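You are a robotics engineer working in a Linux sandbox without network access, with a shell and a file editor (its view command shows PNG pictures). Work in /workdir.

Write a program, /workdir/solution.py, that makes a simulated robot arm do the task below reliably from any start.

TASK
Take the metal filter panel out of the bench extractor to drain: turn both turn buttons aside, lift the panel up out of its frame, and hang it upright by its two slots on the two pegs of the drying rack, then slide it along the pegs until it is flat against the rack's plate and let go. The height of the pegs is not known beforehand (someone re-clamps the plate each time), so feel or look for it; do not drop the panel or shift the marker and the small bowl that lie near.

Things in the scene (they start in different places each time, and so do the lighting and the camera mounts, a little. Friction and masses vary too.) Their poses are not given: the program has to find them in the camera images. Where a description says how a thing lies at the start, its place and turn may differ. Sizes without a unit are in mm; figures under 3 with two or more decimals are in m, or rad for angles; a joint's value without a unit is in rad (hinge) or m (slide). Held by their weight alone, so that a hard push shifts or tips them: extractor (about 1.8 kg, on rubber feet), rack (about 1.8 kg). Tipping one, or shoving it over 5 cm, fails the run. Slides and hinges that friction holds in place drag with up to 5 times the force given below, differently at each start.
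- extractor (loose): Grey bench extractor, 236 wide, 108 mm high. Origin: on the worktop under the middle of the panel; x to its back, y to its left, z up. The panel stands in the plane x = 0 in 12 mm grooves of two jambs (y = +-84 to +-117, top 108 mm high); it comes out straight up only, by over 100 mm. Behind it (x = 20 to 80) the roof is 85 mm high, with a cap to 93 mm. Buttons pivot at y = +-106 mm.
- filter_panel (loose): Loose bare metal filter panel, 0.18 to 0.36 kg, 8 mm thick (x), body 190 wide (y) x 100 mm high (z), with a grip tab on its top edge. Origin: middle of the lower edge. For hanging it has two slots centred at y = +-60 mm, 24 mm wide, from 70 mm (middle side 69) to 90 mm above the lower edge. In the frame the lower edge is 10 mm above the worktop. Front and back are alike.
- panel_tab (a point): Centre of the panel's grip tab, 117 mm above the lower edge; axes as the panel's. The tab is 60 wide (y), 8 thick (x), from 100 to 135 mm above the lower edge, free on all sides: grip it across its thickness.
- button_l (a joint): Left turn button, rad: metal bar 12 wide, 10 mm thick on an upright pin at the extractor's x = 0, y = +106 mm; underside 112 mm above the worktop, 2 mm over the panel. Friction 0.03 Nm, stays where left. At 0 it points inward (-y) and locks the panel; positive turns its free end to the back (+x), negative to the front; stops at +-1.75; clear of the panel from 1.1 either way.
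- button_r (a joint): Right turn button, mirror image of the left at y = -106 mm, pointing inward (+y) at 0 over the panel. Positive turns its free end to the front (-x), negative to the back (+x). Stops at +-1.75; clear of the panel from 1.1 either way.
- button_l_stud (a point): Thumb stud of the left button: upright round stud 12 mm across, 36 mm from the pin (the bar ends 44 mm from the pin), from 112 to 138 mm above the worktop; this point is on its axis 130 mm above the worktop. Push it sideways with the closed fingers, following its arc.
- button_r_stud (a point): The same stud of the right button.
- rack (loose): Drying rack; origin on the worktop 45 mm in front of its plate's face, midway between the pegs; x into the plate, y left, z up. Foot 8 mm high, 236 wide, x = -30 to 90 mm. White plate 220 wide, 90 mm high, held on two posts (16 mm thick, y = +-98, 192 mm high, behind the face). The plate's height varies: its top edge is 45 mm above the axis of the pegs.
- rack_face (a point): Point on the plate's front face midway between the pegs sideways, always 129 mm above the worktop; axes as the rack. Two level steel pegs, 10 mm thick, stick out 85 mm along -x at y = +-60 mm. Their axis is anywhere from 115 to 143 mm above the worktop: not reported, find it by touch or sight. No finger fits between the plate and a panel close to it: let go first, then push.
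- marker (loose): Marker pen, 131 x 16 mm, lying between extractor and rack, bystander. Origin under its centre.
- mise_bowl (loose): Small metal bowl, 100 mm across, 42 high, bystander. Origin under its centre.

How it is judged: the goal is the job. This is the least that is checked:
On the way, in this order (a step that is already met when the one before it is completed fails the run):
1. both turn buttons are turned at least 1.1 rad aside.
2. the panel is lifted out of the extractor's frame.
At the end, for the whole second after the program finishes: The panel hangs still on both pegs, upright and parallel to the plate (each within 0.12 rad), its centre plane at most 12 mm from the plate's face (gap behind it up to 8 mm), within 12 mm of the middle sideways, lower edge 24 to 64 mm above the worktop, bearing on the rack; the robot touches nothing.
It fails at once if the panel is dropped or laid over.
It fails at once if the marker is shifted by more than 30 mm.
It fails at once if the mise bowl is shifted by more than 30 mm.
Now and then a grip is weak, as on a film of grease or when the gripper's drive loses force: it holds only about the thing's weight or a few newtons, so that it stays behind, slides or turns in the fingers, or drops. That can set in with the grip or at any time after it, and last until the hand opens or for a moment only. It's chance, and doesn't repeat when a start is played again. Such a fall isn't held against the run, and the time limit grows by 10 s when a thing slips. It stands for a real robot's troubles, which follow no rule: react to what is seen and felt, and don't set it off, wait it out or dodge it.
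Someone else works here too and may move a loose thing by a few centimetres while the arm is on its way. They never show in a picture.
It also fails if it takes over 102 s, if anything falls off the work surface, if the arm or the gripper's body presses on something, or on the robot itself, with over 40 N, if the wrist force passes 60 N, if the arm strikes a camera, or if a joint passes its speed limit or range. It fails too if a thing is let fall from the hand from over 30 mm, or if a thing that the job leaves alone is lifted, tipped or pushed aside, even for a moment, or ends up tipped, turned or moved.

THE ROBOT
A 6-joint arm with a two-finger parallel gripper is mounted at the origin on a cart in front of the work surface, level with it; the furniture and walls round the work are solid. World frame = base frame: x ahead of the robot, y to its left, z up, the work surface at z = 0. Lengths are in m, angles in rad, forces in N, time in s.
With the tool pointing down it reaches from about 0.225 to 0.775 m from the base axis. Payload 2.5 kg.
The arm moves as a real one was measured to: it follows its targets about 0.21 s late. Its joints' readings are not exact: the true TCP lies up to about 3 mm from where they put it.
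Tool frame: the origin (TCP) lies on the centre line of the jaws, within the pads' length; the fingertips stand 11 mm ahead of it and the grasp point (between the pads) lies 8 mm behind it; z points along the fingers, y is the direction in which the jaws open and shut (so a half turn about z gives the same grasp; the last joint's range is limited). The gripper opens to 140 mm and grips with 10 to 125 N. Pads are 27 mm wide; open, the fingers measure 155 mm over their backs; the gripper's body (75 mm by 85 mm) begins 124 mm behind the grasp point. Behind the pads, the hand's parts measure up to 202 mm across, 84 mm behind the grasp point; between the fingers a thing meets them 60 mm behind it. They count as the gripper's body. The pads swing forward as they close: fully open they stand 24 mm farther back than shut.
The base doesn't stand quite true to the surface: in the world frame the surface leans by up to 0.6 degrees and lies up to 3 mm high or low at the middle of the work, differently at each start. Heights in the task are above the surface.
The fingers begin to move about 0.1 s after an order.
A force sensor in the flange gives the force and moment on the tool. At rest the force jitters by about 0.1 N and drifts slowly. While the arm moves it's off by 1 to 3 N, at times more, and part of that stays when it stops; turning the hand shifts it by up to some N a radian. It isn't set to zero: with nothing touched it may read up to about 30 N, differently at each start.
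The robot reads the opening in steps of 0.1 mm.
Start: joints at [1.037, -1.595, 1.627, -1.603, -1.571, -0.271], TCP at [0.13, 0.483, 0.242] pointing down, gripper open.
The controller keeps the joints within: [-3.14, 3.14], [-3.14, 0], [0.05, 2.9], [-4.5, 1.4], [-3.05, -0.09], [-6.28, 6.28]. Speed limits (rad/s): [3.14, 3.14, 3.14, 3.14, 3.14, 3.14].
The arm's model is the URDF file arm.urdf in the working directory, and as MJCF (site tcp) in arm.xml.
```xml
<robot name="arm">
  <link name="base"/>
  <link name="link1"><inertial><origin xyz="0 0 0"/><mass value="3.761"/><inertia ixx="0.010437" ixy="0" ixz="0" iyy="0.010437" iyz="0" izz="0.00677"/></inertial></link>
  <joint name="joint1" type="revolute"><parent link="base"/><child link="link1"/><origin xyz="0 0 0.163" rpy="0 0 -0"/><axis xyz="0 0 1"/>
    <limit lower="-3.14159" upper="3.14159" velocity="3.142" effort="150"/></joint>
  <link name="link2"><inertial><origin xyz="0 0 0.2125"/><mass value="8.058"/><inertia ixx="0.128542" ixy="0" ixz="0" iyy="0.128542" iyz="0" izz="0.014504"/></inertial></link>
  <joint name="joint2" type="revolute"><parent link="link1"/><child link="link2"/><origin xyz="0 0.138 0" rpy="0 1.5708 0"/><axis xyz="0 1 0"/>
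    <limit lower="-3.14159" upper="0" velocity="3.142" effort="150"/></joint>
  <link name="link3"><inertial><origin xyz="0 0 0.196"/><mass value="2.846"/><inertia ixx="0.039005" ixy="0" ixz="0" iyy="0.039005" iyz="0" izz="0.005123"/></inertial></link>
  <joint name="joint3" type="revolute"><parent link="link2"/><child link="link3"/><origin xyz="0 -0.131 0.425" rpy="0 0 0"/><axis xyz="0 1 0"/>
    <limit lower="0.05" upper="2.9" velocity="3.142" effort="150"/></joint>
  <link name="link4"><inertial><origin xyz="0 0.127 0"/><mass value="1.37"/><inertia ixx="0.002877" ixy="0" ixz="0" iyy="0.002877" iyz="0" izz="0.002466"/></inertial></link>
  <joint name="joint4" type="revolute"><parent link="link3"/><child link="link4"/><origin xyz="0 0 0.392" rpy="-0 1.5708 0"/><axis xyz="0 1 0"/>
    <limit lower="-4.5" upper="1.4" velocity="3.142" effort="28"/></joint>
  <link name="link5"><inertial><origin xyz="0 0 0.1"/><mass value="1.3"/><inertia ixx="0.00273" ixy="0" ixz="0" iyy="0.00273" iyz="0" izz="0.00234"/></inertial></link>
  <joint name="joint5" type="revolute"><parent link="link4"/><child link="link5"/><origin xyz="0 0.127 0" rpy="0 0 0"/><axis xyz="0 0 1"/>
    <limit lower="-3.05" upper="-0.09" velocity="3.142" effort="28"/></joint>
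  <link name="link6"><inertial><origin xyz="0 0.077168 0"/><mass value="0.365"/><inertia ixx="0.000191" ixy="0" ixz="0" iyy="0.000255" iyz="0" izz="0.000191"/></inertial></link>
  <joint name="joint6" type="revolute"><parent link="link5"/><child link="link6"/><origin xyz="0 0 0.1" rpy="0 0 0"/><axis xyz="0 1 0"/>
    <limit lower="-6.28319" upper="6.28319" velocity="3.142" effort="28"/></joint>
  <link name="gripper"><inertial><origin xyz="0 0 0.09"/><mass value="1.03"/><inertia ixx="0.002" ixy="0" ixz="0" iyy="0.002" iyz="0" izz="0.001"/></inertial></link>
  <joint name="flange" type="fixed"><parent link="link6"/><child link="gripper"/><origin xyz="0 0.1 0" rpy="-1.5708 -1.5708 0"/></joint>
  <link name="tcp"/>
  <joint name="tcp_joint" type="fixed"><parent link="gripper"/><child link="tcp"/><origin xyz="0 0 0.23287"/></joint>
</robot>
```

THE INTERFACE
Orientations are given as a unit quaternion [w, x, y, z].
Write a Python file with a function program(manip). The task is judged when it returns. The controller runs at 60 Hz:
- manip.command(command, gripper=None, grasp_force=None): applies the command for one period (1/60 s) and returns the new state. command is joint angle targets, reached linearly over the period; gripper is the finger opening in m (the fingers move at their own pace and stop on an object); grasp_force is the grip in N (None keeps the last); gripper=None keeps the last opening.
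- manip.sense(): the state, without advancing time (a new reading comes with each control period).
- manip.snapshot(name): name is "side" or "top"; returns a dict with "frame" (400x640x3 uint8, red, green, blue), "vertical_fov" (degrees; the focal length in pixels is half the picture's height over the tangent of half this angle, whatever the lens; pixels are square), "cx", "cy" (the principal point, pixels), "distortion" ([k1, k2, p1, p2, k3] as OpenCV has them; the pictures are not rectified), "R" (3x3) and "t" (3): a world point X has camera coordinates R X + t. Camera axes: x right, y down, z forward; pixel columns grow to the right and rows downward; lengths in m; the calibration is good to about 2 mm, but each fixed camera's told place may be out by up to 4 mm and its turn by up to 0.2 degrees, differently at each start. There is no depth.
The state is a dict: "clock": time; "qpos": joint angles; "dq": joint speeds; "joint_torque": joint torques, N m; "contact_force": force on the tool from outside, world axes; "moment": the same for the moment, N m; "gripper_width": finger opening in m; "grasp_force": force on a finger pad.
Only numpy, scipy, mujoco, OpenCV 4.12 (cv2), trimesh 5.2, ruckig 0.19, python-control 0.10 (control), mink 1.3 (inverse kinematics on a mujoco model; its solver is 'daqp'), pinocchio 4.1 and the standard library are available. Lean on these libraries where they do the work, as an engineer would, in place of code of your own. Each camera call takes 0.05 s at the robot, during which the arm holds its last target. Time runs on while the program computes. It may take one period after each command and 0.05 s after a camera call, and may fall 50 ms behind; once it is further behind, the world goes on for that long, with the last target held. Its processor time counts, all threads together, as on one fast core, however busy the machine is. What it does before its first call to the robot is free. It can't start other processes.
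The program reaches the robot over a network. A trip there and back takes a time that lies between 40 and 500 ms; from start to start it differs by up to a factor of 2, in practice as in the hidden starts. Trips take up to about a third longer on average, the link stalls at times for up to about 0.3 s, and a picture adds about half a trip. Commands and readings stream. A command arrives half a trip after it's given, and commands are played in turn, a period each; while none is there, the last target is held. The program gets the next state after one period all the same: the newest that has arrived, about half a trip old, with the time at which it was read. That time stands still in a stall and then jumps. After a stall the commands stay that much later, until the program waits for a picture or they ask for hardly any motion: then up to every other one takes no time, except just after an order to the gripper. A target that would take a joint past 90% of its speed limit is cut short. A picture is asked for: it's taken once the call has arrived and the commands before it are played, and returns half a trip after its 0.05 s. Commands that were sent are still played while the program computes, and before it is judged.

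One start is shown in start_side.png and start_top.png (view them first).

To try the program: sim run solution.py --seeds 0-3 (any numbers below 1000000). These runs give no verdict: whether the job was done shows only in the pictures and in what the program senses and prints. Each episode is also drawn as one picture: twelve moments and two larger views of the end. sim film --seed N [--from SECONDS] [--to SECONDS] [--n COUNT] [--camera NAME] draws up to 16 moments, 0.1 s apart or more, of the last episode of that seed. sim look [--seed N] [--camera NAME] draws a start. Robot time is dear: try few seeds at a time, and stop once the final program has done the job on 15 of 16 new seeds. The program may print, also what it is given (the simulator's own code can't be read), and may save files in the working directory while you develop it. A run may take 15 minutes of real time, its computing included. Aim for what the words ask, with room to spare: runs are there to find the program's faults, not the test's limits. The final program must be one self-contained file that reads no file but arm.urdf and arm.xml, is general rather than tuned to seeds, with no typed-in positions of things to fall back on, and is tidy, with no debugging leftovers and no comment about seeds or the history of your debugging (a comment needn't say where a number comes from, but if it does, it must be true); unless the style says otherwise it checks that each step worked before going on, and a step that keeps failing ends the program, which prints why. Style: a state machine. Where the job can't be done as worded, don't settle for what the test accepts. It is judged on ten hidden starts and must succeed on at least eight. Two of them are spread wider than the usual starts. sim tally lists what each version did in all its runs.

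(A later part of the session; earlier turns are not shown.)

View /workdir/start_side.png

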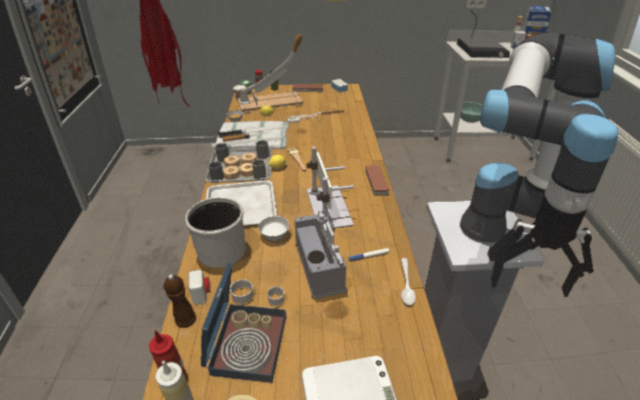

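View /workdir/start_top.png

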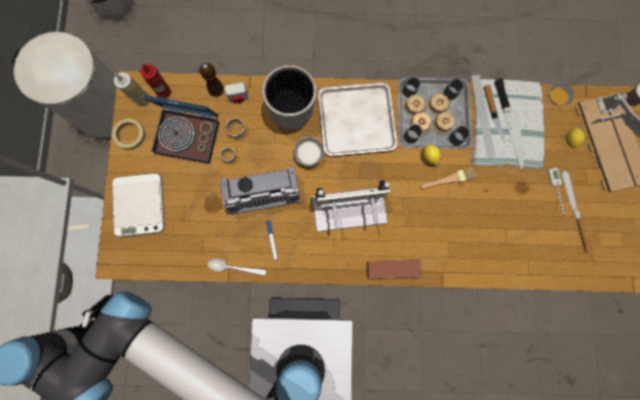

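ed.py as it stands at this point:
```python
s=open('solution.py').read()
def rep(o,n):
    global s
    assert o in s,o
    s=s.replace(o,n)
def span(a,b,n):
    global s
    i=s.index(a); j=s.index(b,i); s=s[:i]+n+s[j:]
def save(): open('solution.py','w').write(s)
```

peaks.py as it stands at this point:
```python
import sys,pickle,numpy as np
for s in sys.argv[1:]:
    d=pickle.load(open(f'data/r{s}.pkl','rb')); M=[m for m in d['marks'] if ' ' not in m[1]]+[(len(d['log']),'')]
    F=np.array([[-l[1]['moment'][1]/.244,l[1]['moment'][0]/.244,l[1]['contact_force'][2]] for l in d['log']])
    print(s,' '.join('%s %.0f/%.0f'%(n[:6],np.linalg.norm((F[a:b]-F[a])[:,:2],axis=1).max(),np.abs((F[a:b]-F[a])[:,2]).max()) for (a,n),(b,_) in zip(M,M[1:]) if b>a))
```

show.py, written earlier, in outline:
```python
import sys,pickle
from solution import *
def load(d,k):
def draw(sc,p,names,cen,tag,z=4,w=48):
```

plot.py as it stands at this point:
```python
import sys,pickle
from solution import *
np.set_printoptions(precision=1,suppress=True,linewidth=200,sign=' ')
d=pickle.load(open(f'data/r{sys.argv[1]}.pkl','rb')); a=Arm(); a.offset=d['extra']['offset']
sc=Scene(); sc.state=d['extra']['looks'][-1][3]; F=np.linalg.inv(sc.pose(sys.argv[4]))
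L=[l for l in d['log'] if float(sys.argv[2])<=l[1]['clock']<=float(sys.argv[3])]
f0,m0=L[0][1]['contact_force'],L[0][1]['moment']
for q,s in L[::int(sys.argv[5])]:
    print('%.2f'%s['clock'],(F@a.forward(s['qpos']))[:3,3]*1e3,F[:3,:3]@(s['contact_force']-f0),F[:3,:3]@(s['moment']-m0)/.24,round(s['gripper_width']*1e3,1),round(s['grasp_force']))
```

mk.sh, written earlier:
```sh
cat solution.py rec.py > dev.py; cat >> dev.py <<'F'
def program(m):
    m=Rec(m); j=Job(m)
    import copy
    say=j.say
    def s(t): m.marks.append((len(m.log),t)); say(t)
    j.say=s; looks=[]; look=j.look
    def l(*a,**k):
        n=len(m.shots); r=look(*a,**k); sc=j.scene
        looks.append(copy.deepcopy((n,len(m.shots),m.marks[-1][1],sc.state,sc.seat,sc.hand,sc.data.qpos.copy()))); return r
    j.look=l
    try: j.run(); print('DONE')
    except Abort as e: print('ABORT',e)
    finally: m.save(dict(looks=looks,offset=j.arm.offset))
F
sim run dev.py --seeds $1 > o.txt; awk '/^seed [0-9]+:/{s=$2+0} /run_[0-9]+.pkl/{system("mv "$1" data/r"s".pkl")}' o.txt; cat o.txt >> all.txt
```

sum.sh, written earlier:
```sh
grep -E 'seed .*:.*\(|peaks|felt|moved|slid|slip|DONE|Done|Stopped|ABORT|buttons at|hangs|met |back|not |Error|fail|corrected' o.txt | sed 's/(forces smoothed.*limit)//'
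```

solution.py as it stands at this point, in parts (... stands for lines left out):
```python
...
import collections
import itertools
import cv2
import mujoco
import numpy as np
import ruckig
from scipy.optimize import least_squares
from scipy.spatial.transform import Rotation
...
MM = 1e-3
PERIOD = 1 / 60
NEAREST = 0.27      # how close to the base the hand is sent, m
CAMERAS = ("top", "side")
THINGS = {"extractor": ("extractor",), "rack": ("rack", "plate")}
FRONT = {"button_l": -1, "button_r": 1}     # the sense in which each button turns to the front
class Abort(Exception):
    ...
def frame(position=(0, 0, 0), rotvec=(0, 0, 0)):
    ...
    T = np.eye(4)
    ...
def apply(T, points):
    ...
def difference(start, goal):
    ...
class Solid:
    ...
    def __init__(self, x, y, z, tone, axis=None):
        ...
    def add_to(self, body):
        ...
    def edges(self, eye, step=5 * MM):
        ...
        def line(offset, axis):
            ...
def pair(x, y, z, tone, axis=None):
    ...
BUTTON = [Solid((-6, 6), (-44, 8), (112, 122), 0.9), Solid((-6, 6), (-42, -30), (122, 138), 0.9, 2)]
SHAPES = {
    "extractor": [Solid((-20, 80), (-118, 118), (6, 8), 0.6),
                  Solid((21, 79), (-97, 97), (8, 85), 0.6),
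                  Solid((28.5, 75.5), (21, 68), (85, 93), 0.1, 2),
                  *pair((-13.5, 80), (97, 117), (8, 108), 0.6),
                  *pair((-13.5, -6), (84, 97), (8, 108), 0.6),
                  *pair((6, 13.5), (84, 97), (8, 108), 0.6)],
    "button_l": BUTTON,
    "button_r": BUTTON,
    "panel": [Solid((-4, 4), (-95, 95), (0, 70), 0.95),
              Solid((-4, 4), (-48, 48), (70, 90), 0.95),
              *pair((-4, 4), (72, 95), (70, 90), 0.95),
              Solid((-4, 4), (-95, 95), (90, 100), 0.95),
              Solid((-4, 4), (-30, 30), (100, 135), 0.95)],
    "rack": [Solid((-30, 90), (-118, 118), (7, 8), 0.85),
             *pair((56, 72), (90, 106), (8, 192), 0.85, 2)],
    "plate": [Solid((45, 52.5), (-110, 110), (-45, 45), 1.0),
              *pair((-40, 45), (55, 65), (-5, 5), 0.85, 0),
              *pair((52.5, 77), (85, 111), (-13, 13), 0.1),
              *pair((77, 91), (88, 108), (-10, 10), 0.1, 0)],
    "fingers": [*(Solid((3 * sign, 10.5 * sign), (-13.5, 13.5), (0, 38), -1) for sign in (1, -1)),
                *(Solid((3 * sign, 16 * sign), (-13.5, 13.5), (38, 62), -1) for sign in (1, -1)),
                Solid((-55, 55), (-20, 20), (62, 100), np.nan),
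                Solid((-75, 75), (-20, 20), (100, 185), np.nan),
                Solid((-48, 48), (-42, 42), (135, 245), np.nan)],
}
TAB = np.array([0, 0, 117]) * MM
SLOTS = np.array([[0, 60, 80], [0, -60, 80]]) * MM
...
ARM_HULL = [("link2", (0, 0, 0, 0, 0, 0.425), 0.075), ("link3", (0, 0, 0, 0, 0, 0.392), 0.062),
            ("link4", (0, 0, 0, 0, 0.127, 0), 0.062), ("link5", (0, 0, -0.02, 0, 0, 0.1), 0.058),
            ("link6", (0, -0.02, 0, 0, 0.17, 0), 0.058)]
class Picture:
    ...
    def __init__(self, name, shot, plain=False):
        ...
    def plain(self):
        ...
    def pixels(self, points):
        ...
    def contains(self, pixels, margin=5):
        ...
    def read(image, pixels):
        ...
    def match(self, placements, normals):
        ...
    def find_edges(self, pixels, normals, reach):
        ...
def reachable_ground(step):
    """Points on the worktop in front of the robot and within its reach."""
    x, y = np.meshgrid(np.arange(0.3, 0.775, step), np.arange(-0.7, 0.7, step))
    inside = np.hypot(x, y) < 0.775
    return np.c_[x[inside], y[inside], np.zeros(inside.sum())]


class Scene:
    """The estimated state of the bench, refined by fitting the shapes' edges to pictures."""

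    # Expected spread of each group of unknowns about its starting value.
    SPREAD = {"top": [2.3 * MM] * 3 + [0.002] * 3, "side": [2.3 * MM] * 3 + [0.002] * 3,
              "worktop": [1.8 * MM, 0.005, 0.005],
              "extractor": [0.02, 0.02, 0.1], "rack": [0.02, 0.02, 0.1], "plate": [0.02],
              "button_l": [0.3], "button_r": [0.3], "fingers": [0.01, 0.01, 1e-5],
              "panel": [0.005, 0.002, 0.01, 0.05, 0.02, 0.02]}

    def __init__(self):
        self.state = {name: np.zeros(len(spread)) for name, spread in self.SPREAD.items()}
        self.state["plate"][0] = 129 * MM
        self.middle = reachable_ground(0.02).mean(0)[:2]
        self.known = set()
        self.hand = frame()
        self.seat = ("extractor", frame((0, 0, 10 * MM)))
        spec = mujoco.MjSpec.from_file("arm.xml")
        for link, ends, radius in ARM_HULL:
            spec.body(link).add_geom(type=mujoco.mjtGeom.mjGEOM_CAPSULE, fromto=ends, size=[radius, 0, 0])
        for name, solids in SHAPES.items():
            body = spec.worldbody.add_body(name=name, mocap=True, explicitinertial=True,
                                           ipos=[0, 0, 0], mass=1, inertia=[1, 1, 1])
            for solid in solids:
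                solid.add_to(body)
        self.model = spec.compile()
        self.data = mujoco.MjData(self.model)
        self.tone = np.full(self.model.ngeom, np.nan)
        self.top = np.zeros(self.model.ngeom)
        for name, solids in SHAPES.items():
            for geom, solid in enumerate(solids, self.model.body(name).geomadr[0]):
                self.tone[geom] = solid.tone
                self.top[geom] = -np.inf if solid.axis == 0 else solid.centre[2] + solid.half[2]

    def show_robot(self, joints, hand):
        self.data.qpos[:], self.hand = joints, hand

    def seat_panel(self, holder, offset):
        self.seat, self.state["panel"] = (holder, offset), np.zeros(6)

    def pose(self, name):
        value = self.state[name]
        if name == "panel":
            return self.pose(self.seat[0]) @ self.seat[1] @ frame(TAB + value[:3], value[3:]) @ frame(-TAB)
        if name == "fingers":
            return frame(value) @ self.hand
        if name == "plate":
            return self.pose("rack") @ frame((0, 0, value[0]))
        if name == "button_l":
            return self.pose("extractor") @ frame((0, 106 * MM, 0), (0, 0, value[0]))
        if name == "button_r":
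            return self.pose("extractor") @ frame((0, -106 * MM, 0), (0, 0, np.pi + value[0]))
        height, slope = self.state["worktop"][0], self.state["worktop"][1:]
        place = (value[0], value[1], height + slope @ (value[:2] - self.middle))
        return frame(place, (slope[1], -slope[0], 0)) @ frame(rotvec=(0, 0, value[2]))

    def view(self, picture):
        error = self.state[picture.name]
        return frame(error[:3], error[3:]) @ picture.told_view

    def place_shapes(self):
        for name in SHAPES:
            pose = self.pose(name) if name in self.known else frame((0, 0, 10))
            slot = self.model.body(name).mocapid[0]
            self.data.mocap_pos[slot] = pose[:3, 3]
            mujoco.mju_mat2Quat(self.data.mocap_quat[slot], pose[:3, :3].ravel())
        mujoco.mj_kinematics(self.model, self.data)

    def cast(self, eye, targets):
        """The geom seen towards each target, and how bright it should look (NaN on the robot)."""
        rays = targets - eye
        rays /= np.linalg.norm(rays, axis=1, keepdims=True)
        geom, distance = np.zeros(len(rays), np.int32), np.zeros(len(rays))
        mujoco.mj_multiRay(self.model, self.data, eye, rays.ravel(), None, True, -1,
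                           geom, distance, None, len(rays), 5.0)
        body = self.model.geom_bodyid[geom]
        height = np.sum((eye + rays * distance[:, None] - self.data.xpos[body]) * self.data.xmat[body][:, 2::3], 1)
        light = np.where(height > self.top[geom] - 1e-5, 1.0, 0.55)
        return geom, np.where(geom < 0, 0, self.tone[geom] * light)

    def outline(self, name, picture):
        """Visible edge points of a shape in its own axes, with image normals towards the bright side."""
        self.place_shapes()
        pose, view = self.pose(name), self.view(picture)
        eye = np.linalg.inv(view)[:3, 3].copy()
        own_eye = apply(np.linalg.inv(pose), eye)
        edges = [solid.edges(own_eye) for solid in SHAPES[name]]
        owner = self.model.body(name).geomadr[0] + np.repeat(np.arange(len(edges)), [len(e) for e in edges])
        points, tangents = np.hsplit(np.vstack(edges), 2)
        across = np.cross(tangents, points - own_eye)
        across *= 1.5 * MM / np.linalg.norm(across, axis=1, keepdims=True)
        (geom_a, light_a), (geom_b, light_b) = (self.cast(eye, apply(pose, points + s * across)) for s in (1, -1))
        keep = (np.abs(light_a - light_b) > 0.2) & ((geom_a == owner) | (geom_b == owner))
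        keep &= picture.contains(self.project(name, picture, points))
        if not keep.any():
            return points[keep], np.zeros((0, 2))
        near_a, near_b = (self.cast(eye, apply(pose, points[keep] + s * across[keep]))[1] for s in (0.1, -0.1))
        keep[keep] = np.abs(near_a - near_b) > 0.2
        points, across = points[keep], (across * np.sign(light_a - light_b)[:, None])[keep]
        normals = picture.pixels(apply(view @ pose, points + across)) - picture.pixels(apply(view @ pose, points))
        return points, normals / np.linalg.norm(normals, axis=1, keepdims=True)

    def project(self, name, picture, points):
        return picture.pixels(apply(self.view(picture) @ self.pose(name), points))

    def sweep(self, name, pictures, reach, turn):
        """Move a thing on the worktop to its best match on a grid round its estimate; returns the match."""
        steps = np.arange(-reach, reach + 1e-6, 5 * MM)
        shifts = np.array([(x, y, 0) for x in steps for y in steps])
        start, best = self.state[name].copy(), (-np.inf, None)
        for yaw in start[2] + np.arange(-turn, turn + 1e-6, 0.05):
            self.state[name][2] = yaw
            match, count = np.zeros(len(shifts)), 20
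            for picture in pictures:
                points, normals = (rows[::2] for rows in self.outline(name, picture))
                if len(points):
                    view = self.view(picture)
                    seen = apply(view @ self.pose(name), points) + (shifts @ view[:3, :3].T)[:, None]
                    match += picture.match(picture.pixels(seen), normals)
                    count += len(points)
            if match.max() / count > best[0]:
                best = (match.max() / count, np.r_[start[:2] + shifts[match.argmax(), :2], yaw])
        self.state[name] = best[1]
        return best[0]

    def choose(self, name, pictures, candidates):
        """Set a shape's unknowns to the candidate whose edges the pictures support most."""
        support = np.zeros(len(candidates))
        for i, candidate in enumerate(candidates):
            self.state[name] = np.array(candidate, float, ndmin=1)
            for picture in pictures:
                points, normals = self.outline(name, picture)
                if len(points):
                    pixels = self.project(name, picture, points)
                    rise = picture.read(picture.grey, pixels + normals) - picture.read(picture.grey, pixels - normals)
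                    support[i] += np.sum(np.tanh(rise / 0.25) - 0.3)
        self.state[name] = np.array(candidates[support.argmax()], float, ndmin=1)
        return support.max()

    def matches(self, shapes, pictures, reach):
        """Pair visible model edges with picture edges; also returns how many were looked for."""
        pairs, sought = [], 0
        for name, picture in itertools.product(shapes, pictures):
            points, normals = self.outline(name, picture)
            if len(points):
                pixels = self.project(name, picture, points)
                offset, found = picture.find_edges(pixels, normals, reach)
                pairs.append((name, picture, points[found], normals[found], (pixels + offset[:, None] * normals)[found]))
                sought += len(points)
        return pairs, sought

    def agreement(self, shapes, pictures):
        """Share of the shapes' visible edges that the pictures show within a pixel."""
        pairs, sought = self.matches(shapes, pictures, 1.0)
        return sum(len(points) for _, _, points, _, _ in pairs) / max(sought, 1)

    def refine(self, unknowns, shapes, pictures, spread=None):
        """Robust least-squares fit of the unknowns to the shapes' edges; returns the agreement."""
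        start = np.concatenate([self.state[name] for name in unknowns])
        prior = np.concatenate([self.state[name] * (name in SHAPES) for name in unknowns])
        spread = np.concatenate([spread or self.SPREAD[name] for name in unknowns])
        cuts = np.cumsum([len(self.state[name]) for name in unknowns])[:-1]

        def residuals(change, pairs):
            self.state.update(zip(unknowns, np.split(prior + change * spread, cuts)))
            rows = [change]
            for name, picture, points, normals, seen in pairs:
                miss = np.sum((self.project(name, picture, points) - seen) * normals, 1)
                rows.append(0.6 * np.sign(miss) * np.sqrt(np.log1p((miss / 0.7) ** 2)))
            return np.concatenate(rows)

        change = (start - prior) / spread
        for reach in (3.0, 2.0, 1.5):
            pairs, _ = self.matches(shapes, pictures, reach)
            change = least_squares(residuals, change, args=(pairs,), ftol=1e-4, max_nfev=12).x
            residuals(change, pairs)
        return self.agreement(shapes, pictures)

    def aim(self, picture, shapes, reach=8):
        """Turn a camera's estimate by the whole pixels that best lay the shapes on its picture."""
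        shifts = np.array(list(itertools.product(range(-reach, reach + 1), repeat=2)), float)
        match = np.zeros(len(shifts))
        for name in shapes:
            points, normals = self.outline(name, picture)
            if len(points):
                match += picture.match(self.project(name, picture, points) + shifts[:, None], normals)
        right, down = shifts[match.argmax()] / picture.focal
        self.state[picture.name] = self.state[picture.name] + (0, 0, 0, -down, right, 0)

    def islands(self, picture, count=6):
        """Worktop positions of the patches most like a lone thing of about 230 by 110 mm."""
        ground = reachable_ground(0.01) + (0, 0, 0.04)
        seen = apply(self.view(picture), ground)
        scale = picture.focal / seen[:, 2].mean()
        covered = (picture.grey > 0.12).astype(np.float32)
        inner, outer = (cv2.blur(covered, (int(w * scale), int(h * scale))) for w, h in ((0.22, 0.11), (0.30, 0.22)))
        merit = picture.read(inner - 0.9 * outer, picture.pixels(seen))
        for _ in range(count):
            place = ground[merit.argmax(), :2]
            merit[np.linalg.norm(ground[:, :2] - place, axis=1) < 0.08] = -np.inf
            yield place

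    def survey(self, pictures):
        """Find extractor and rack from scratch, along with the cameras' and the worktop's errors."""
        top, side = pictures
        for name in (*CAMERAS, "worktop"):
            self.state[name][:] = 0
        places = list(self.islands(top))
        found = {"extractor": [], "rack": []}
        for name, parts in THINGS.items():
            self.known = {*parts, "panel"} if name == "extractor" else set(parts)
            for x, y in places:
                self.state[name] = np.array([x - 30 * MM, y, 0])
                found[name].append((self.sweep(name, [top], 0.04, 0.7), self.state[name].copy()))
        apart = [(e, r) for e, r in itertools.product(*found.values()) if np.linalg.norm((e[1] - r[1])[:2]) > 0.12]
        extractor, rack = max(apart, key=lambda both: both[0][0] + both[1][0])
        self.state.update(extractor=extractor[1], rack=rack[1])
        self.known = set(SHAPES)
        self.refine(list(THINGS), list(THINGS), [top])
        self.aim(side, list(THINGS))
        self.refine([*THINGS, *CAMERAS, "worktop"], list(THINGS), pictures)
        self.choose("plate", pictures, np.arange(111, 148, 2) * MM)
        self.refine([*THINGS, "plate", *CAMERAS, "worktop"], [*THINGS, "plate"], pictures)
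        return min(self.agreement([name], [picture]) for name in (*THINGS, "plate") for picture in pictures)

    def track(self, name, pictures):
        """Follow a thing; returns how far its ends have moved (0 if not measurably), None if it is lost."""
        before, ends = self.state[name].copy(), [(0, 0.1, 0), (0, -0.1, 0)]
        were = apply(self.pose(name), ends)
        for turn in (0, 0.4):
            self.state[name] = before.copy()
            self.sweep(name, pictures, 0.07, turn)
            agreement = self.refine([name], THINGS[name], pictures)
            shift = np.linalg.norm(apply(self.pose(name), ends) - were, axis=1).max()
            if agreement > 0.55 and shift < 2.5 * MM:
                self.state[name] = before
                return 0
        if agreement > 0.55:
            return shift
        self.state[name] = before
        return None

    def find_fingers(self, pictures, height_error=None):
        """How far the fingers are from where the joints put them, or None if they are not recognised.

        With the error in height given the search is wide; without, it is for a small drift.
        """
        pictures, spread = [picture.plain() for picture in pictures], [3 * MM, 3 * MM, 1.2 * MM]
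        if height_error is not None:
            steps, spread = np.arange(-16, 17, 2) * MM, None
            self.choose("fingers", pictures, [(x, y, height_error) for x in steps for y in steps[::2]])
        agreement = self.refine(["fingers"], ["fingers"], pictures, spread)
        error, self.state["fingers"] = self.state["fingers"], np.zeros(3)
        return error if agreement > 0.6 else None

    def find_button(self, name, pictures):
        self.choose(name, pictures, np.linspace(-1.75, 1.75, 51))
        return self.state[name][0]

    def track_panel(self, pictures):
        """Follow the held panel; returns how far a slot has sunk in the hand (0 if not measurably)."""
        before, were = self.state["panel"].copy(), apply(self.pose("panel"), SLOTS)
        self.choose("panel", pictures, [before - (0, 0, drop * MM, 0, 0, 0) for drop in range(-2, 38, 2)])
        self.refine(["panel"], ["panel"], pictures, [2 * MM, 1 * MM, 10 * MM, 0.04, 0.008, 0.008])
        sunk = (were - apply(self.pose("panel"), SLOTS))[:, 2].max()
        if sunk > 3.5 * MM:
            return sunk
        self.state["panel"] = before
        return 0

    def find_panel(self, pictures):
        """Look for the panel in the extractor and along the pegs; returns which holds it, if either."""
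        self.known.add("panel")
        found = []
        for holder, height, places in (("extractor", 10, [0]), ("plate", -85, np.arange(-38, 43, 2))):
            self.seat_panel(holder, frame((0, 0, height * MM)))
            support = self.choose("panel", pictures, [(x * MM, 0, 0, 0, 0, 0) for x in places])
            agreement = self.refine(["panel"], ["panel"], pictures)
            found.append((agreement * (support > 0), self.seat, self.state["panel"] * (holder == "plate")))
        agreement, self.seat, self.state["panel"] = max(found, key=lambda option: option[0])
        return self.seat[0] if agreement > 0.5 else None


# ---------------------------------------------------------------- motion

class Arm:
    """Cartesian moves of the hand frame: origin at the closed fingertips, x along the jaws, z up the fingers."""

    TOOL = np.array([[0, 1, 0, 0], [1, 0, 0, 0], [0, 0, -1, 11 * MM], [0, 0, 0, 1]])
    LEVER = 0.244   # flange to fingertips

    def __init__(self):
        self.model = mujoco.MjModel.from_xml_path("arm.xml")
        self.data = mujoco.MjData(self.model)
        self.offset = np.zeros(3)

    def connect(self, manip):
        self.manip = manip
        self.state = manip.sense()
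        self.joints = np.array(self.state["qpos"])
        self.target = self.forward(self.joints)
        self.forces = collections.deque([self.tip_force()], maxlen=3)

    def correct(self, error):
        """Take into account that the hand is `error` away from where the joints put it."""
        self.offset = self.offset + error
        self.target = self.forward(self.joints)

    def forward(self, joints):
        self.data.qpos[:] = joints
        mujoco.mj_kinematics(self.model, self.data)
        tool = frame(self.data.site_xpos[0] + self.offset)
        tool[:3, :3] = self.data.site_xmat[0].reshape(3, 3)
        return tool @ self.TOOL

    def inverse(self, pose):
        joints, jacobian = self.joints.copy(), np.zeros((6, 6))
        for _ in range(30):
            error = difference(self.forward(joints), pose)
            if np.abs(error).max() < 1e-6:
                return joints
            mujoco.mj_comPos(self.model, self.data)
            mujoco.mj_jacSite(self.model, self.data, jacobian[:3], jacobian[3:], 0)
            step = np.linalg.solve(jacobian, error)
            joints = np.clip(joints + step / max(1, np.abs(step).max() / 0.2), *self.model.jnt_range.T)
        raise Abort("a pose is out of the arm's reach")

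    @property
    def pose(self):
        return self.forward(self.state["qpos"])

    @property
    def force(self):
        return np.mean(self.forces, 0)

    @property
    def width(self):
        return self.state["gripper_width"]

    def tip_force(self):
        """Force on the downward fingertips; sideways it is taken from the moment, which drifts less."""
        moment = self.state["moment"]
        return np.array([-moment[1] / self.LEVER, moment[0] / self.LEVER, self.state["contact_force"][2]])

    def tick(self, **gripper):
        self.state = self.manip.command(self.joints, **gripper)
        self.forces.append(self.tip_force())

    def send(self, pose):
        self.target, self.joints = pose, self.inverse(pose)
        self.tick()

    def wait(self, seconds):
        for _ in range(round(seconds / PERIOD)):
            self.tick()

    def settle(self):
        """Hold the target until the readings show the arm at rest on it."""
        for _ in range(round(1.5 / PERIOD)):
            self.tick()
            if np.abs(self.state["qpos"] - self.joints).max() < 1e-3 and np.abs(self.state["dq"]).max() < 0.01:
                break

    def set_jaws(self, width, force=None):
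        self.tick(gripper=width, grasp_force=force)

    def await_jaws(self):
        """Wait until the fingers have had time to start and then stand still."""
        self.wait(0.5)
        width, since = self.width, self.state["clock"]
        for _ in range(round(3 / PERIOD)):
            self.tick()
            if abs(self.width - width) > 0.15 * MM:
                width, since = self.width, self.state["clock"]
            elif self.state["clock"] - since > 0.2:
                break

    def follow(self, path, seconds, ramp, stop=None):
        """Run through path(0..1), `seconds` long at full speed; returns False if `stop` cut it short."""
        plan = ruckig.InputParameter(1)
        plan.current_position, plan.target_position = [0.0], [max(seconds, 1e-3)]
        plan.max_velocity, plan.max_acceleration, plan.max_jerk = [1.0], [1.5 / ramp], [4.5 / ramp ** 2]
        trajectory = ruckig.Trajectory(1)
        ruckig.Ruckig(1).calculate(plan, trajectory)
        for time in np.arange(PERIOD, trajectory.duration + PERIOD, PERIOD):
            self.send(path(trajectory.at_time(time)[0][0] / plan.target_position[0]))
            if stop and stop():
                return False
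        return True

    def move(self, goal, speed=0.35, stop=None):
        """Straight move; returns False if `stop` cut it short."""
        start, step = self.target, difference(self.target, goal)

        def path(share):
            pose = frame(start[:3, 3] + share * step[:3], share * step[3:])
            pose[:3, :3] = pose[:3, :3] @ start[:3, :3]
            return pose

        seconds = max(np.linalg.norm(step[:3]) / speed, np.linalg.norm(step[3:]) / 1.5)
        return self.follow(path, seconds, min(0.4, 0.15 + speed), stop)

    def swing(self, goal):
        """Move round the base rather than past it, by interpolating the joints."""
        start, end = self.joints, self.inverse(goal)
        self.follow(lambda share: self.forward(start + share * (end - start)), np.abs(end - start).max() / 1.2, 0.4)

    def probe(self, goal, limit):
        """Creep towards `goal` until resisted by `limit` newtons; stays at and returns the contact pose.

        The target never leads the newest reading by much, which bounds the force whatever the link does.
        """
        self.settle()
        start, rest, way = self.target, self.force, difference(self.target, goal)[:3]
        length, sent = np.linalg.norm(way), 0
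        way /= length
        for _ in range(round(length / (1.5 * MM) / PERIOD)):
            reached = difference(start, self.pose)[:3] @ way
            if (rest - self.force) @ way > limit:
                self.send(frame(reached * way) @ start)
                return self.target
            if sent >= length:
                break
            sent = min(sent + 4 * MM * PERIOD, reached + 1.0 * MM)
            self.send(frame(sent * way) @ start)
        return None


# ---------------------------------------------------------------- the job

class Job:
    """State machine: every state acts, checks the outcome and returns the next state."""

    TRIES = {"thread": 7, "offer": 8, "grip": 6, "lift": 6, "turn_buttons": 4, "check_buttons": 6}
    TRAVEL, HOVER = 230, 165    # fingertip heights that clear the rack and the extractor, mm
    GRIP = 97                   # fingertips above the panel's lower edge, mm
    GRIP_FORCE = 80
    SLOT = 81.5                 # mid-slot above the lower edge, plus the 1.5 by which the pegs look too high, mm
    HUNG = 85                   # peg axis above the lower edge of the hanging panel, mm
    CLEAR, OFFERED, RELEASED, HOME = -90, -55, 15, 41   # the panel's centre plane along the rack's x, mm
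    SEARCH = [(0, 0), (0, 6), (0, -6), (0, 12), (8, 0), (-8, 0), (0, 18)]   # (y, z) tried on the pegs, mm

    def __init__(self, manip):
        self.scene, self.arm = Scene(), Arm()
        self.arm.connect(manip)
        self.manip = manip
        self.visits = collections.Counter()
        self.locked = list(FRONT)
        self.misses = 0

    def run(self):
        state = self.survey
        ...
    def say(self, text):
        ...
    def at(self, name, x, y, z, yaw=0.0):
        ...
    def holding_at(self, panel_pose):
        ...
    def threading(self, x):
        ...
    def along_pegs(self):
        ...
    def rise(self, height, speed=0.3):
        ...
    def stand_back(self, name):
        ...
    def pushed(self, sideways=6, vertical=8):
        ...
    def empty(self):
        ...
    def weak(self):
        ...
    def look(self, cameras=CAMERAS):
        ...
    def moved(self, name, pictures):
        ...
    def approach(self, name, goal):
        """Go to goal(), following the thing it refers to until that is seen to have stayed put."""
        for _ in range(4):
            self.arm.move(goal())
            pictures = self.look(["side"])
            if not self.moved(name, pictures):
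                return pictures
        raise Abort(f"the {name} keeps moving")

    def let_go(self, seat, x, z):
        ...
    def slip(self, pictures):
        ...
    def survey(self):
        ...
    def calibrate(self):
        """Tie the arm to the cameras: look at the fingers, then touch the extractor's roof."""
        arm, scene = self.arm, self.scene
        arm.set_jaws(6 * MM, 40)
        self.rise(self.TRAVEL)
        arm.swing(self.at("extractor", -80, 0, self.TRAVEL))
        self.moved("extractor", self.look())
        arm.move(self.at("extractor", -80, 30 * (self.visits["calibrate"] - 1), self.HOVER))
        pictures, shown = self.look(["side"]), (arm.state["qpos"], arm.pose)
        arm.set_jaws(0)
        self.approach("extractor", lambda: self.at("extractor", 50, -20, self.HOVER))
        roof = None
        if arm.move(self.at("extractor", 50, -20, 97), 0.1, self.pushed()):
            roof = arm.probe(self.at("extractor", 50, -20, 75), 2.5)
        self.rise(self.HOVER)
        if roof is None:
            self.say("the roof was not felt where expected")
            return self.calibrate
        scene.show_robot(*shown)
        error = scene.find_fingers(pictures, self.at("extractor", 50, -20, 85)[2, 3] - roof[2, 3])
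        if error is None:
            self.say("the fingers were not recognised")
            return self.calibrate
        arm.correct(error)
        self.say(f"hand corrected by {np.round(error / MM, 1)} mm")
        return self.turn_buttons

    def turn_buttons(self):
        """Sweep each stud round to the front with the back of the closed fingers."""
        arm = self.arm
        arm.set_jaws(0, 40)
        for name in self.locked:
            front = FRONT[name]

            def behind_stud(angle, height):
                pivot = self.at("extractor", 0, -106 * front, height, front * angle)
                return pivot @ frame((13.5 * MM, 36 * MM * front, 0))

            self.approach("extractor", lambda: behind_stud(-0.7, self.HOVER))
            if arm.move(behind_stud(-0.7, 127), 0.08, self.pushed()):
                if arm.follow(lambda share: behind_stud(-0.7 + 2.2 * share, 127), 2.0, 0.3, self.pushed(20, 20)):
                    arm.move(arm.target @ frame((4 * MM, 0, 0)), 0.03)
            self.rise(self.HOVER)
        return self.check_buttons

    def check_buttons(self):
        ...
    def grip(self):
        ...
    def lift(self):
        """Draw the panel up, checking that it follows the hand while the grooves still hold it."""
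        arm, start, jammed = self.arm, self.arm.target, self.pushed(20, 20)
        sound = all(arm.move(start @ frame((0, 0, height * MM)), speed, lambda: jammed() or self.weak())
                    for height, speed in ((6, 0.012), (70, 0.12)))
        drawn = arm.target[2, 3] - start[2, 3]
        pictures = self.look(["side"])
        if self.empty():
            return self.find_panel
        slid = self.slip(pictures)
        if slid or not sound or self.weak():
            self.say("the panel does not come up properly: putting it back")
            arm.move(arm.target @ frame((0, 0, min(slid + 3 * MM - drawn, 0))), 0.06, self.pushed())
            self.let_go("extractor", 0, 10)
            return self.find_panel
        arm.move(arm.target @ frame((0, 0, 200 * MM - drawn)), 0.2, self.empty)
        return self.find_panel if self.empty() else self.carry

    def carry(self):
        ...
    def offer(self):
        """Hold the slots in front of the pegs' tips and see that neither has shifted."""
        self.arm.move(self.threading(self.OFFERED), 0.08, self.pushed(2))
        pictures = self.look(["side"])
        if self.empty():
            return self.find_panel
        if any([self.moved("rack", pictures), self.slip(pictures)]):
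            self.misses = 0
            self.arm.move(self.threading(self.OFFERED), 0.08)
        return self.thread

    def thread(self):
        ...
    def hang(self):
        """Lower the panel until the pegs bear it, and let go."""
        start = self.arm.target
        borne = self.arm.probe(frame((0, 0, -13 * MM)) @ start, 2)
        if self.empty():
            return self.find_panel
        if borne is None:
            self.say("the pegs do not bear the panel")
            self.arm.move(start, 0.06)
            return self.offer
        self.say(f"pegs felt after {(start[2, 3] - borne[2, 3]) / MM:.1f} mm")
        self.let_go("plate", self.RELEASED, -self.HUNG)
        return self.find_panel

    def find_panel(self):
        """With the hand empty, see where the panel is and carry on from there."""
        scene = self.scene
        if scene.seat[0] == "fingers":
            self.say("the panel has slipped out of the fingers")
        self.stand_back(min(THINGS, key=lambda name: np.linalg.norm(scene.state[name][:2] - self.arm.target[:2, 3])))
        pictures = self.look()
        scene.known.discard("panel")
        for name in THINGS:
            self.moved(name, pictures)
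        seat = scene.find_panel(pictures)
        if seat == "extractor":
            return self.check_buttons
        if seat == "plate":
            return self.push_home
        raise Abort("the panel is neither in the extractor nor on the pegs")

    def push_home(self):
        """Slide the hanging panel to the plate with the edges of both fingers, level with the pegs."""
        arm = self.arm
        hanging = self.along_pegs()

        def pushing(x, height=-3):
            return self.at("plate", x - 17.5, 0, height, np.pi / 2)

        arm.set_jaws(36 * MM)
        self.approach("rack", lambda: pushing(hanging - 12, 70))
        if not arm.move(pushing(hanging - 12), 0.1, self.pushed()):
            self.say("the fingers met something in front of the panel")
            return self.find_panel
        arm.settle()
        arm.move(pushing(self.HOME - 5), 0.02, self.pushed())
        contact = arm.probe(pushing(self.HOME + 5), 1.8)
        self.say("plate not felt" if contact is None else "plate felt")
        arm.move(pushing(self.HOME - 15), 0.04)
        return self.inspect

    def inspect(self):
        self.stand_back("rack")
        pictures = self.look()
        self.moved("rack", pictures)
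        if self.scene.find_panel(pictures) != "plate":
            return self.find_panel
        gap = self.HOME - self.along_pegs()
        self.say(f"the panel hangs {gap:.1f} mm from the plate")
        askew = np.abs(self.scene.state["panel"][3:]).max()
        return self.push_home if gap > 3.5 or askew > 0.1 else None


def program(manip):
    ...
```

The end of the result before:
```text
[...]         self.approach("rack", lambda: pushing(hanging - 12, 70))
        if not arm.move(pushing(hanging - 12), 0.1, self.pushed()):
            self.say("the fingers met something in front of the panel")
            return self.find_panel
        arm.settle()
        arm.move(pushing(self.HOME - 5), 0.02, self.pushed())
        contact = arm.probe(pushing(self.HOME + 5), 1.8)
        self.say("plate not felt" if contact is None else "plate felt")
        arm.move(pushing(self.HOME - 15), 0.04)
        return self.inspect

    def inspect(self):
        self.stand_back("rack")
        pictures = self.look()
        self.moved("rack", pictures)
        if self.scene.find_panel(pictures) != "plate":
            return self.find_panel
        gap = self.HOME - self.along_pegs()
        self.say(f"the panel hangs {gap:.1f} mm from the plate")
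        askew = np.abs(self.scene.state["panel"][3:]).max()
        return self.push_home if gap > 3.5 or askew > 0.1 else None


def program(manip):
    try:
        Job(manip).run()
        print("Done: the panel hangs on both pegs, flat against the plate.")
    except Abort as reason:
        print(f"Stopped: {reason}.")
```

```bash
cd /workdir; python3 - <<'E'
from ed import *
rep('''                pairs.append((name, picture, points[found], normals[found], (pixels + offset[:, None] * normals)[found]))''','''                seen = pixels + offset[:, None] * normals
                pairs.append((name, picture, points[found], normals[found], seen[found]))''')
rep('''    def __init__(self):
        self.model = mujoco.MjModel''','''    def __init__(self, manip):
        self.model = mujoco.MjModel''')
rep('''
    def connect(self, manip):
''','')
rep('''Scene(), Arm()
        self.arm.connect(manip)
''','''Scene(), Arm(manip)
''')
rep('''            pictures = self.look(["side"])
            if not self.moved(name, pictures):
                return pictures
''','''            if not self.moved(name, self.look(["side"])):
                return
''')
rep('''    # Expected spread of each group of unknowns about its starting value.
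''','''    # The unknowns and their expected spread. Cameras and panel: shift and turn; worktop: height and
    # slopes; extractor and rack: x, y, yaw; plate: height of the pegs; buttons: angle; fingers: shift.
''')
rep('''    def inspect(self):
''','''    def inspect(self):
        """With the hand clear, see that the panel hangs straight and against the plate."""
''')
save()
E
sim run solution.py --seeds 100-103 > o.txt; cat o.txt > fin.txt; sh sum.sh; grep picture o.txt;  sim run solution.py --seeds 104-107 > o.txt; cat o.txt >> fin.txt; sh sum.sh; grep picture o.txt
```

```text
seed 100: ran (64.68 s, 3.88 s of it while the program computed)
  peaks : {'wrist_N': 11.33, 'joint_speed': 0.67}
     13.5 s  hand corrected by [ 1.5 -7.5 -2.8] mm
     28.1 s  buttons at -1.40 and 1.47 rad
     47.1 s  pegs felt after 5.3 mm
     59.1 s  plate felt
     62.5 s  the panel hangs 0.1 mm from the plate
    Done: the panel hangs on both pegs, flat against the plate.
seed 101: ran (64.21 s, 3.91 s of it while the program computed)
  peaks : {'wrist_N': 8.34, 'joint_speed': 0.56}
     14.7 s  hand corrected by [ 1.3 -5.8 -0.7] mm
     29.1 s  buttons at -1.61 and 1.40 rad
     47.2 s  pegs felt after 4.9 mm
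     58.7 s  plate felt
     62.1 s  the panel hangs 0.3 mm from the plate
    Done: the panel hangs on both pegs, flat against the plate.
seed 102: ran (86.33 s, 5.78 s of it while the program computed)
  peaks : {'wrist_N': 8.94, 'joint_speed': 0.64}; upsets: ['rack was moved 26 mm at 40.2 s']
     14.1 s  hand corrected by [ 3.7 -5.6 -0.7] mm
     28.6 s  buttons at -1.47 and 1.61 rad
     40.9 s  the rack has moved by 26 mm
     47.6 s  pegs felt after 6.5 mm
     58.6 s  plate felt
     69.7 s  plate felt
     80.9 s  plate felt
     84.2 s  the panel hangs -0.4 mm from the plate
    Done: the panel hangs on both pegs, flat against the plate.
seed 103: ran (64.63 s, 4.57 s of it while the program computed)
  peaks : {'wrist_N': 9.78, 'joint_speed': 0.52}; upsets: ['rack was moved 18 mm at 4.1 s']
     15.2 s  hand corrected by [-1.3 -3.3 -1. ] mm
     29.7 s  the extractor has moved by 3 mm
     29.7 s  the rack has moved by 18 mm
     29.7 s  buttons at -1.54 and 1.40 rad
     47.5 s  pegs felt after 1.5 mm
     59.0 s  plate felt
     62.4 s  the panel hangs 0.6 mm from the plate
    Done: the panel hangs on both pegs, flat against the plate.
seed 100 drawn, picture: /workdir/pics/film_35_100.png
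seed 101 drawn, picture: /workdir/pics/film_35_101.png
seed 102 drawn, picture: /workdir/pics/film_35_102.png
seed 103 drawn, picture: /workdir/pics/film_35_103.png
seed 104: ran (66.02 s, 4.27 s of it while the program computed)
  peaks : {'wrist_N': 10.15, 'joint_speed': 0.66}
     14.3 s  hand corrected by [-2.1 -4.2 -2.2] mm
     28.9 s  buttons at -1.47 and 1.47 rad
     48.1 s  pegs felt after 6.9 mm
     60.4 s  plate felt
     63.8 s  the panel hangs -0.5 mm from the plate
    Done: the panel hangs on both pegs, flat against the plate.
seed 105: ran (64.32 s, 4.22 s of it while the program computed)
  peaks : {'wrist_N': 9.21, 'joint_speed': 0.56}; upsets: ['rack was moved 29 mm at 39.4 s']
     13.4 s  hand corrected by [ 3.3 -2.4 -3.5] mm
     28.0 s  buttons at -1.61 and 1.54 rad
     40.0 s  the rack has moved by 30 mm
     46.7 s  pegs felt after 4.5 mm
     58.8 s  plate felt
     62.2 s  the panel hangs -0.1 mm from the plate
    Done: the panel hangs on both pegs, flat against the plate.
seed 106: ran (65.04 s, 3.88 s of it while the program computed)
  peaks : {'wrist_N': 8.89, 'joint_speed': 0.55}
     14.8 s  hand corrected by [ -1.8 -10.9  -2.1] mm
     29.3 s  buttons at -1.54 and 1.54 rad
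     47.9 s  pegs felt after 5.5 mm
     59.5 s  plate felt
     62.9 s  the panel hangs -0.3 mm from the plate
    Done: the panel hangs on both pegs, flat against the plate.
seed 107: ran (63.53 s, 4.36 s of it while the program computed)
  peaks : {'wrist_N': 8.87, 'joint_speed': 0.63}
     13.8 s  hand corrected by [ 3.3 -6.1 -2.8] mm
     28.3 s  the extractor has moved by 3 mm
     28.3 s  buttons at -1.40 and 1.40 rad
     46.6 s  pegs felt after 4.6 mm
     58.0 s  plate felt
     61.5 s  the panel hangs 0.1 mm from the plate
    Done: the panel hangs on both pegs, flat against the plate.
seed 104 drawn, picture: /workdir/pics/film_39_104.png
seed 105 drawn, picture: /workdir/pics/film_39_105.png
seed 106 drawn, picture: /workdir/pics/film_39_106.png
seed 107 drawn, picture: /workdir/pics/film_39_107.png
```

```bash
cd /workdir; sh mk.sh 102-103; sh sum.sh; python3 peaks.py 102 103; cat > t4.py <<'E'
from show import *
np.set_printoptions(precision=1,suppress=True)
ims=[]
for s in sys.argv[1:]:
    d=pickle.load(open(f'data/r{s}.pkl','rb'))
    for k,l in enumerate(d['extra']['looks']):
        if l[2] not in('inspect','find_panel'): continue
        sc,ps,tag=load(d,k); sc.track('rack',ps); o=[]
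        for holder, height, places in (("extractor", 10, [0]), ("plate", -85, np.arange(-38, 43, 2))):
            sc.seat_panel(holder, frame((0, 0, height * MM)))
            su = sc.choose("panel", ps, [(x * MM, 0, 0, 0, 0, 0) for x in places]); ag=sc.refine(["panel"], ["panel"], ps)
            o+=[holder,round(su),round(ag,2),sc.state['panel'][:3]*1e3]
        print(s,tag,*o)
        ims+=[draw(sc,p,['panel'],'plate',s+tag) for p in ps]
        if s=='102': print([round(sc.choose("panel", ps, [(x * MM, 0, 0, 0, 0, 0)])) for x in places])
grid(ims[:10],4)
E
python3 t4.py 102 103; python3 plot.py 103 17 27.5 extractor 9| awk -F'[][]' '{split($6,a," "); if (a[1]*a[1]+a[2]*a[2]>6) print $1,$2,"|",$4,"|",$6}'
```

View /workdir/a.png

```text
seed 102: ran (64.48 s, 4.61 s of it while the program computed)
  peaks : {'wrist_N': 8.55, 'joint_speed': 0.64}; upsets: ['rack was moved 26 mm at 40.3 s']
     14.3 s  hand corrected by [ 3.8 -5.4 -0.7] mm
     28.7 s  buttons at -1.47 and 1.61 rad
     41.1 s  the rack has moved by 26 mm
     47.8 s  pegs felt after 6.5 mm
     58.9 s  plate felt
     62.2 s  the panel hangs 0.1 mm from the plate
    DONE
seed 103: ran (66.89 s, 5.11 s of it while the program computed)
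  peaks : {'wrist_N': 10.91, 'joint_speed': 0.52}; upsets: ['rack was moved 18 mm at 4.2 s']
     15.4 s  hand corrected by [-1.4 -3.7 -1. ] mm
     29.9 s  the extractor has moved by 3 mm
     29.9 s  the rack has moved by 18 mm
     29.9 s  buttons at -1.54 and 1.40 rad
     49.4 s  pegs felt after 6.5 mm
     61.0 s  plate felt
     64.5 s  the panel hangs 0.8 mm from the plate
    DONE
102 survey 0/0 calibr 5/9 turn_b 3/3 check_ 0/2 grip 4/4 lift 1/8 carry 1/4 offer 0/1 thread 0/1 hang 3/9 find_p 1/1 push_h 6/2 inspec 0/3
103 survey 0/0 calibr 7/11 turn_b 13/4 check_ 3/4 grip 3/9 lift 1/9 carry 2/3 offer 0/1 thread 0/1 hang 3/10 find_p 1/2 push_h 9/3 inspec 2/2
102 find_panel extractor -41 0.44 [-3.5  0.4  7.4] plate 31 0.73 [16.8 -0.  -1.1]
[-81, -53, -45, -34, -38, -50, -69, -119, -126, -125, -121, -75, -76, -79, -78, -77, -76, -80, -83, -90, -94, -98, -97, -83, -59, -22, 22, 31, 11, -23, -70, -126, -133, -106, -56, -28, -17, -42, -86, -96, -97]
102 inspect extractor -42 0.49 [-3.5  0.7  5.8] plate 0 0.65 [41.2  0.2 -0.7]
[-80, -49, -35, -18, -22, -30, -42, -106, -124, -132, -132, -78, -78, -80, -86, -93, -95, -103, -102, -98, -99, -101, -101, -96, -86, -71, -59, -49, -41, -39, -31, -58, -91, -114, -108, -101, -87, -50, -13, 0, -2]
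103 find_panel extractor -49 0.31 [1.1 0.4 2.7] plate 92 0.88 [16.  -0.  -3.1]
103 inspect extractor -49 0.3 [2.4 0.3 2.3] plate 84 0.86 [40.7  0.8 -2.5]
Traceback (most recent call last):
  File "/workdir/plot.py", line 4, in <module>
    d=pickle.load(open(f'data/r{sys.argv[1]}.pkl','rb')); a=Arm(); a.offset=d['extra']['offset']
                                                            ~~~^^
TypeError: Arm.__init__() missing 1 required positional argument: 'manip'
```

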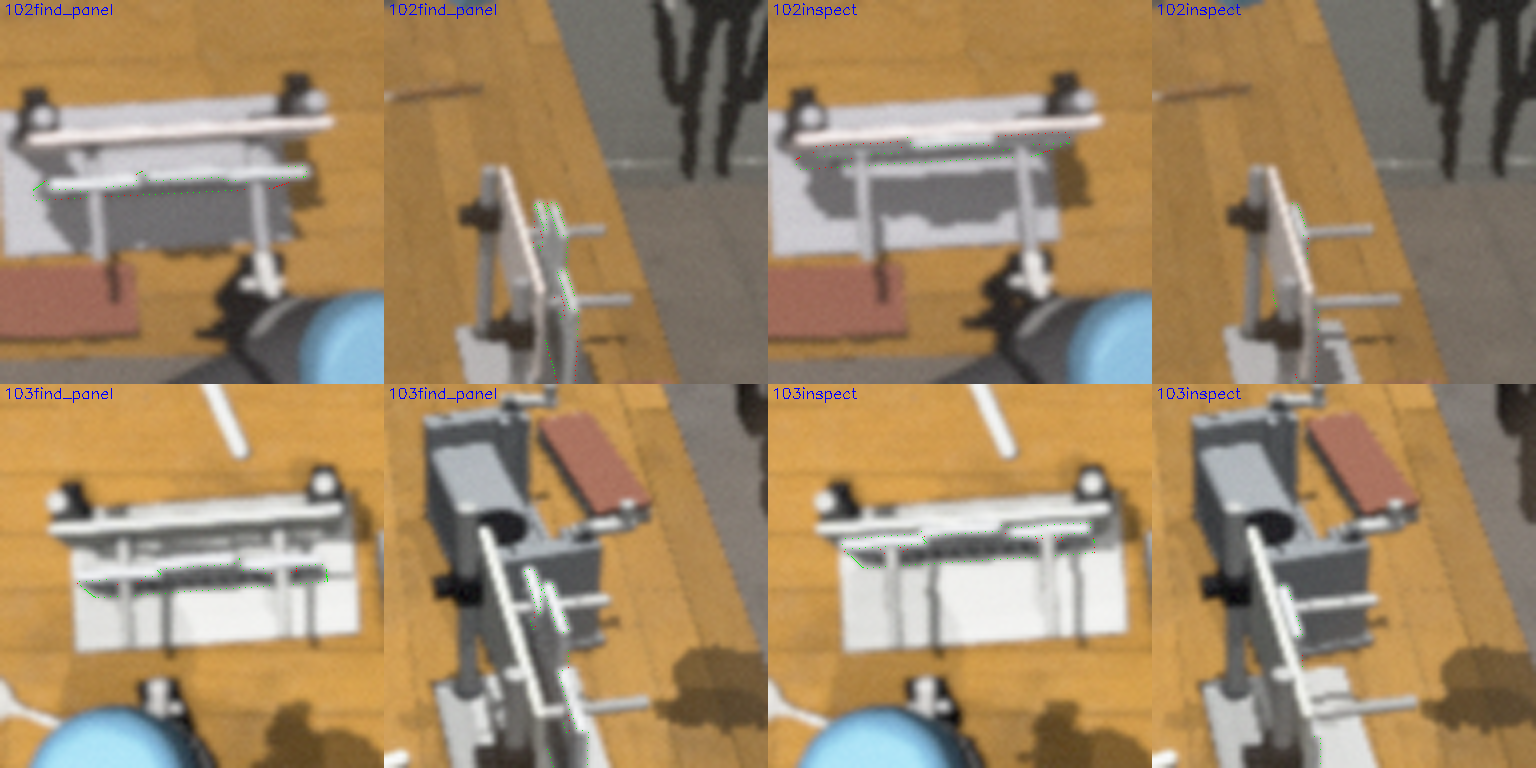

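```bash
cd /workdir; python3 - <<'E'
from ed import *
span("    def find_panel(self, pictures)","\n\n# ------",'''    def find_panel(self, pictures, holder, height, places):
        """Look for the panel on `holder`, at that height and one of those x in mm; returns the agreement."""
        self.known.add("panel")
        self.seat_panel(holder, frame((0, 0, height * MM)))
        self.choose("panel", pictures, [(x * MM, 0, 0, 0, 0, 0) for x in places])
        return self.refine(["panel"], ["panel"], pictures)
''')
span('''        if scene.seat[0] == "fingers":''',"        self.stand_back(min",'''        places = range(self.RELEASED - 10, self.HOME + 1, 2)
        if scene.seat[0] == "fingers":
            self.say("the panel has slipped out of the fingers")
            places = range(-39, self.HOME + 1, 2)
''')
span("        seat = scene.find_panel(pictures)","        raise Abort(\"the panel is neither",'''        if scene.find_panel(pictures, "extractor", 10, [0]) > 0.7:
            scene.seat_panel(*scene.seat)
            return self.check_buttons
        if scene.find_panel(pictures, "plate", -self.HUNG, places) > 0.5:
            return self.push_home
''')
rep('''        self.say("plate not felt" if contact is None else "plate felt")
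''','''        self.felt_home = contact is not None and np.linalg.norm((contact - pushing(self.HOME))[:3, 3]) < 3.5 * MM
        self.say("plate felt behind the panel" if self.felt_home else "plate not felt where expected")
''')
rep("        self.misses = 0\n\n","        self.misses = 0\n        self.felt_home = False\n\n")
rep('''        if self.scene.find_panel(pictures) != "plate":
            return self.find_panel
''','''        if self.scene.find_panel(pictures, "plate", -self.HUNG, range(self.HOME - 14, self.HOME + 1, 2)) < 0.6:
            self.say("the panel cannot be made out against the plate: going by touch")
            return None if self.felt_home else self.find_panel
''')
rep("50, -20, 75), 2.5)","50, -20, 75), 5)"); rep("-13 * MM)) @ start, 2)","-13 * MM)) @ start, 3.5)")
save()
E
cat > t5.py <<'E'
from show import *
import glob
for f in sorted(glob.glob('data/r[0-9]*.pkl')):
    d=pickle.load(open(f,'rb')); o=[]
    for k,l in enumerate(d['extra']['looks']):
        sc,ps,tag=load(d,k)
        if tag=='check_buttons': o+=['in %.2f'%sc.find_panel(ps,'extractor',10,[0]),'noplate %.2f'%sc.find_panel(ps,'plate',-85,range(-39,42,2))]
        if tag=='find_panel': o+=['out %.2f'%sc.find_panel(ps,'extractor',10,[0]),'pl %.2f'%sc.find_panel(ps,'plate',-85,range(5,42,2)),round(sc.state['panel'][0]*1e3)]
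        if tag=='inspect': o+=['end %.2f'%sc.find_panel(ps,'plate',-85,range(27,42,2)),round(sc.state['panel'][0]*1e3)]
    i=[m[0] for m in d['marks'] if m[1]=='hang'][0]; F=np.convolve([l[1]['contact_force'][2] for l in d['log'][i+18:i+65]],np.ones(3)/3,'valid')
    print(f[5:-4],*o,'Fz range %.1f'%np.ptp(F))
E
python3 t5.py
```

```text
r0 in 0.90 noplate 0.41 in 0.93 noplate 0.42 out 0.29 pl 0.73 14 end 0.74 42 Fz range 0.4
r1 in 0.99 noplate 0.31 out 0.33 pl 0.67 18 end 0.71 42 Fz range 0.6
r10 in 0.99 noplate 0.29 out 0.28 pl 0.86 16 end 0.92 41 Fz range 0.6
r102 in 0.96 noplate 0.26 out 0.44 pl 0.74 17 end 0.65 41 Fz range 0.5
r103 in 0.98 noplate 0.47 out 0.31 pl 0.89 16 end 0.86 41 Fz range 0.6
r11 in 0.89 noplate 0.57 out 0.32 pl 0.80 15 end 0.80 41 Fz range 0.6
r12 in 0.96 noplate 0.46 out 0.96 pl 0.08 6 in 0.95 noplate 0.44 out 0.49 pl 0.94 16 end 0.87 41 Fz range 0.4
r13 in 0.98 noplate 0.52 out 0.50 pl 0.84 15 end 0.80 42 Fz range 0.5
r2 in 0.99 noplate 0.37 out 0.36 pl 0.82 13 end 0.79 42 Fz range 0.6
r3 in 0.84 noplate 0.74 out 0.31 pl 0.90 15 end 0.88 42 Fz range 0.5
r4 in 0.96 noplate 0.35 out 0.28 pl 0.85 15 end 0.83 42 Fz range 0.6
r5 in 0.95 noplate 0.22 out 0.52 pl 0.81 16 end 0.74 42 Fz range 0.5
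r6 in 0.97 noplate 0.27 out 0.38 pl 0.78 15 end 0.86 41 Fz range 0.4
r7 in 0.96 noplate 0.20 out 0.23 pl 0.91 16 end 0.89 41 Fz range 0.6
r8 in 0.90 noplate 0.34 out 0.25 pl 0.79 15 end 0.80 41 Fz range 0.6
r9 in 0.98 noplate 0.31 out 0.32 pl 0.89 18 end 0.82 42 Fz range 0.6
```

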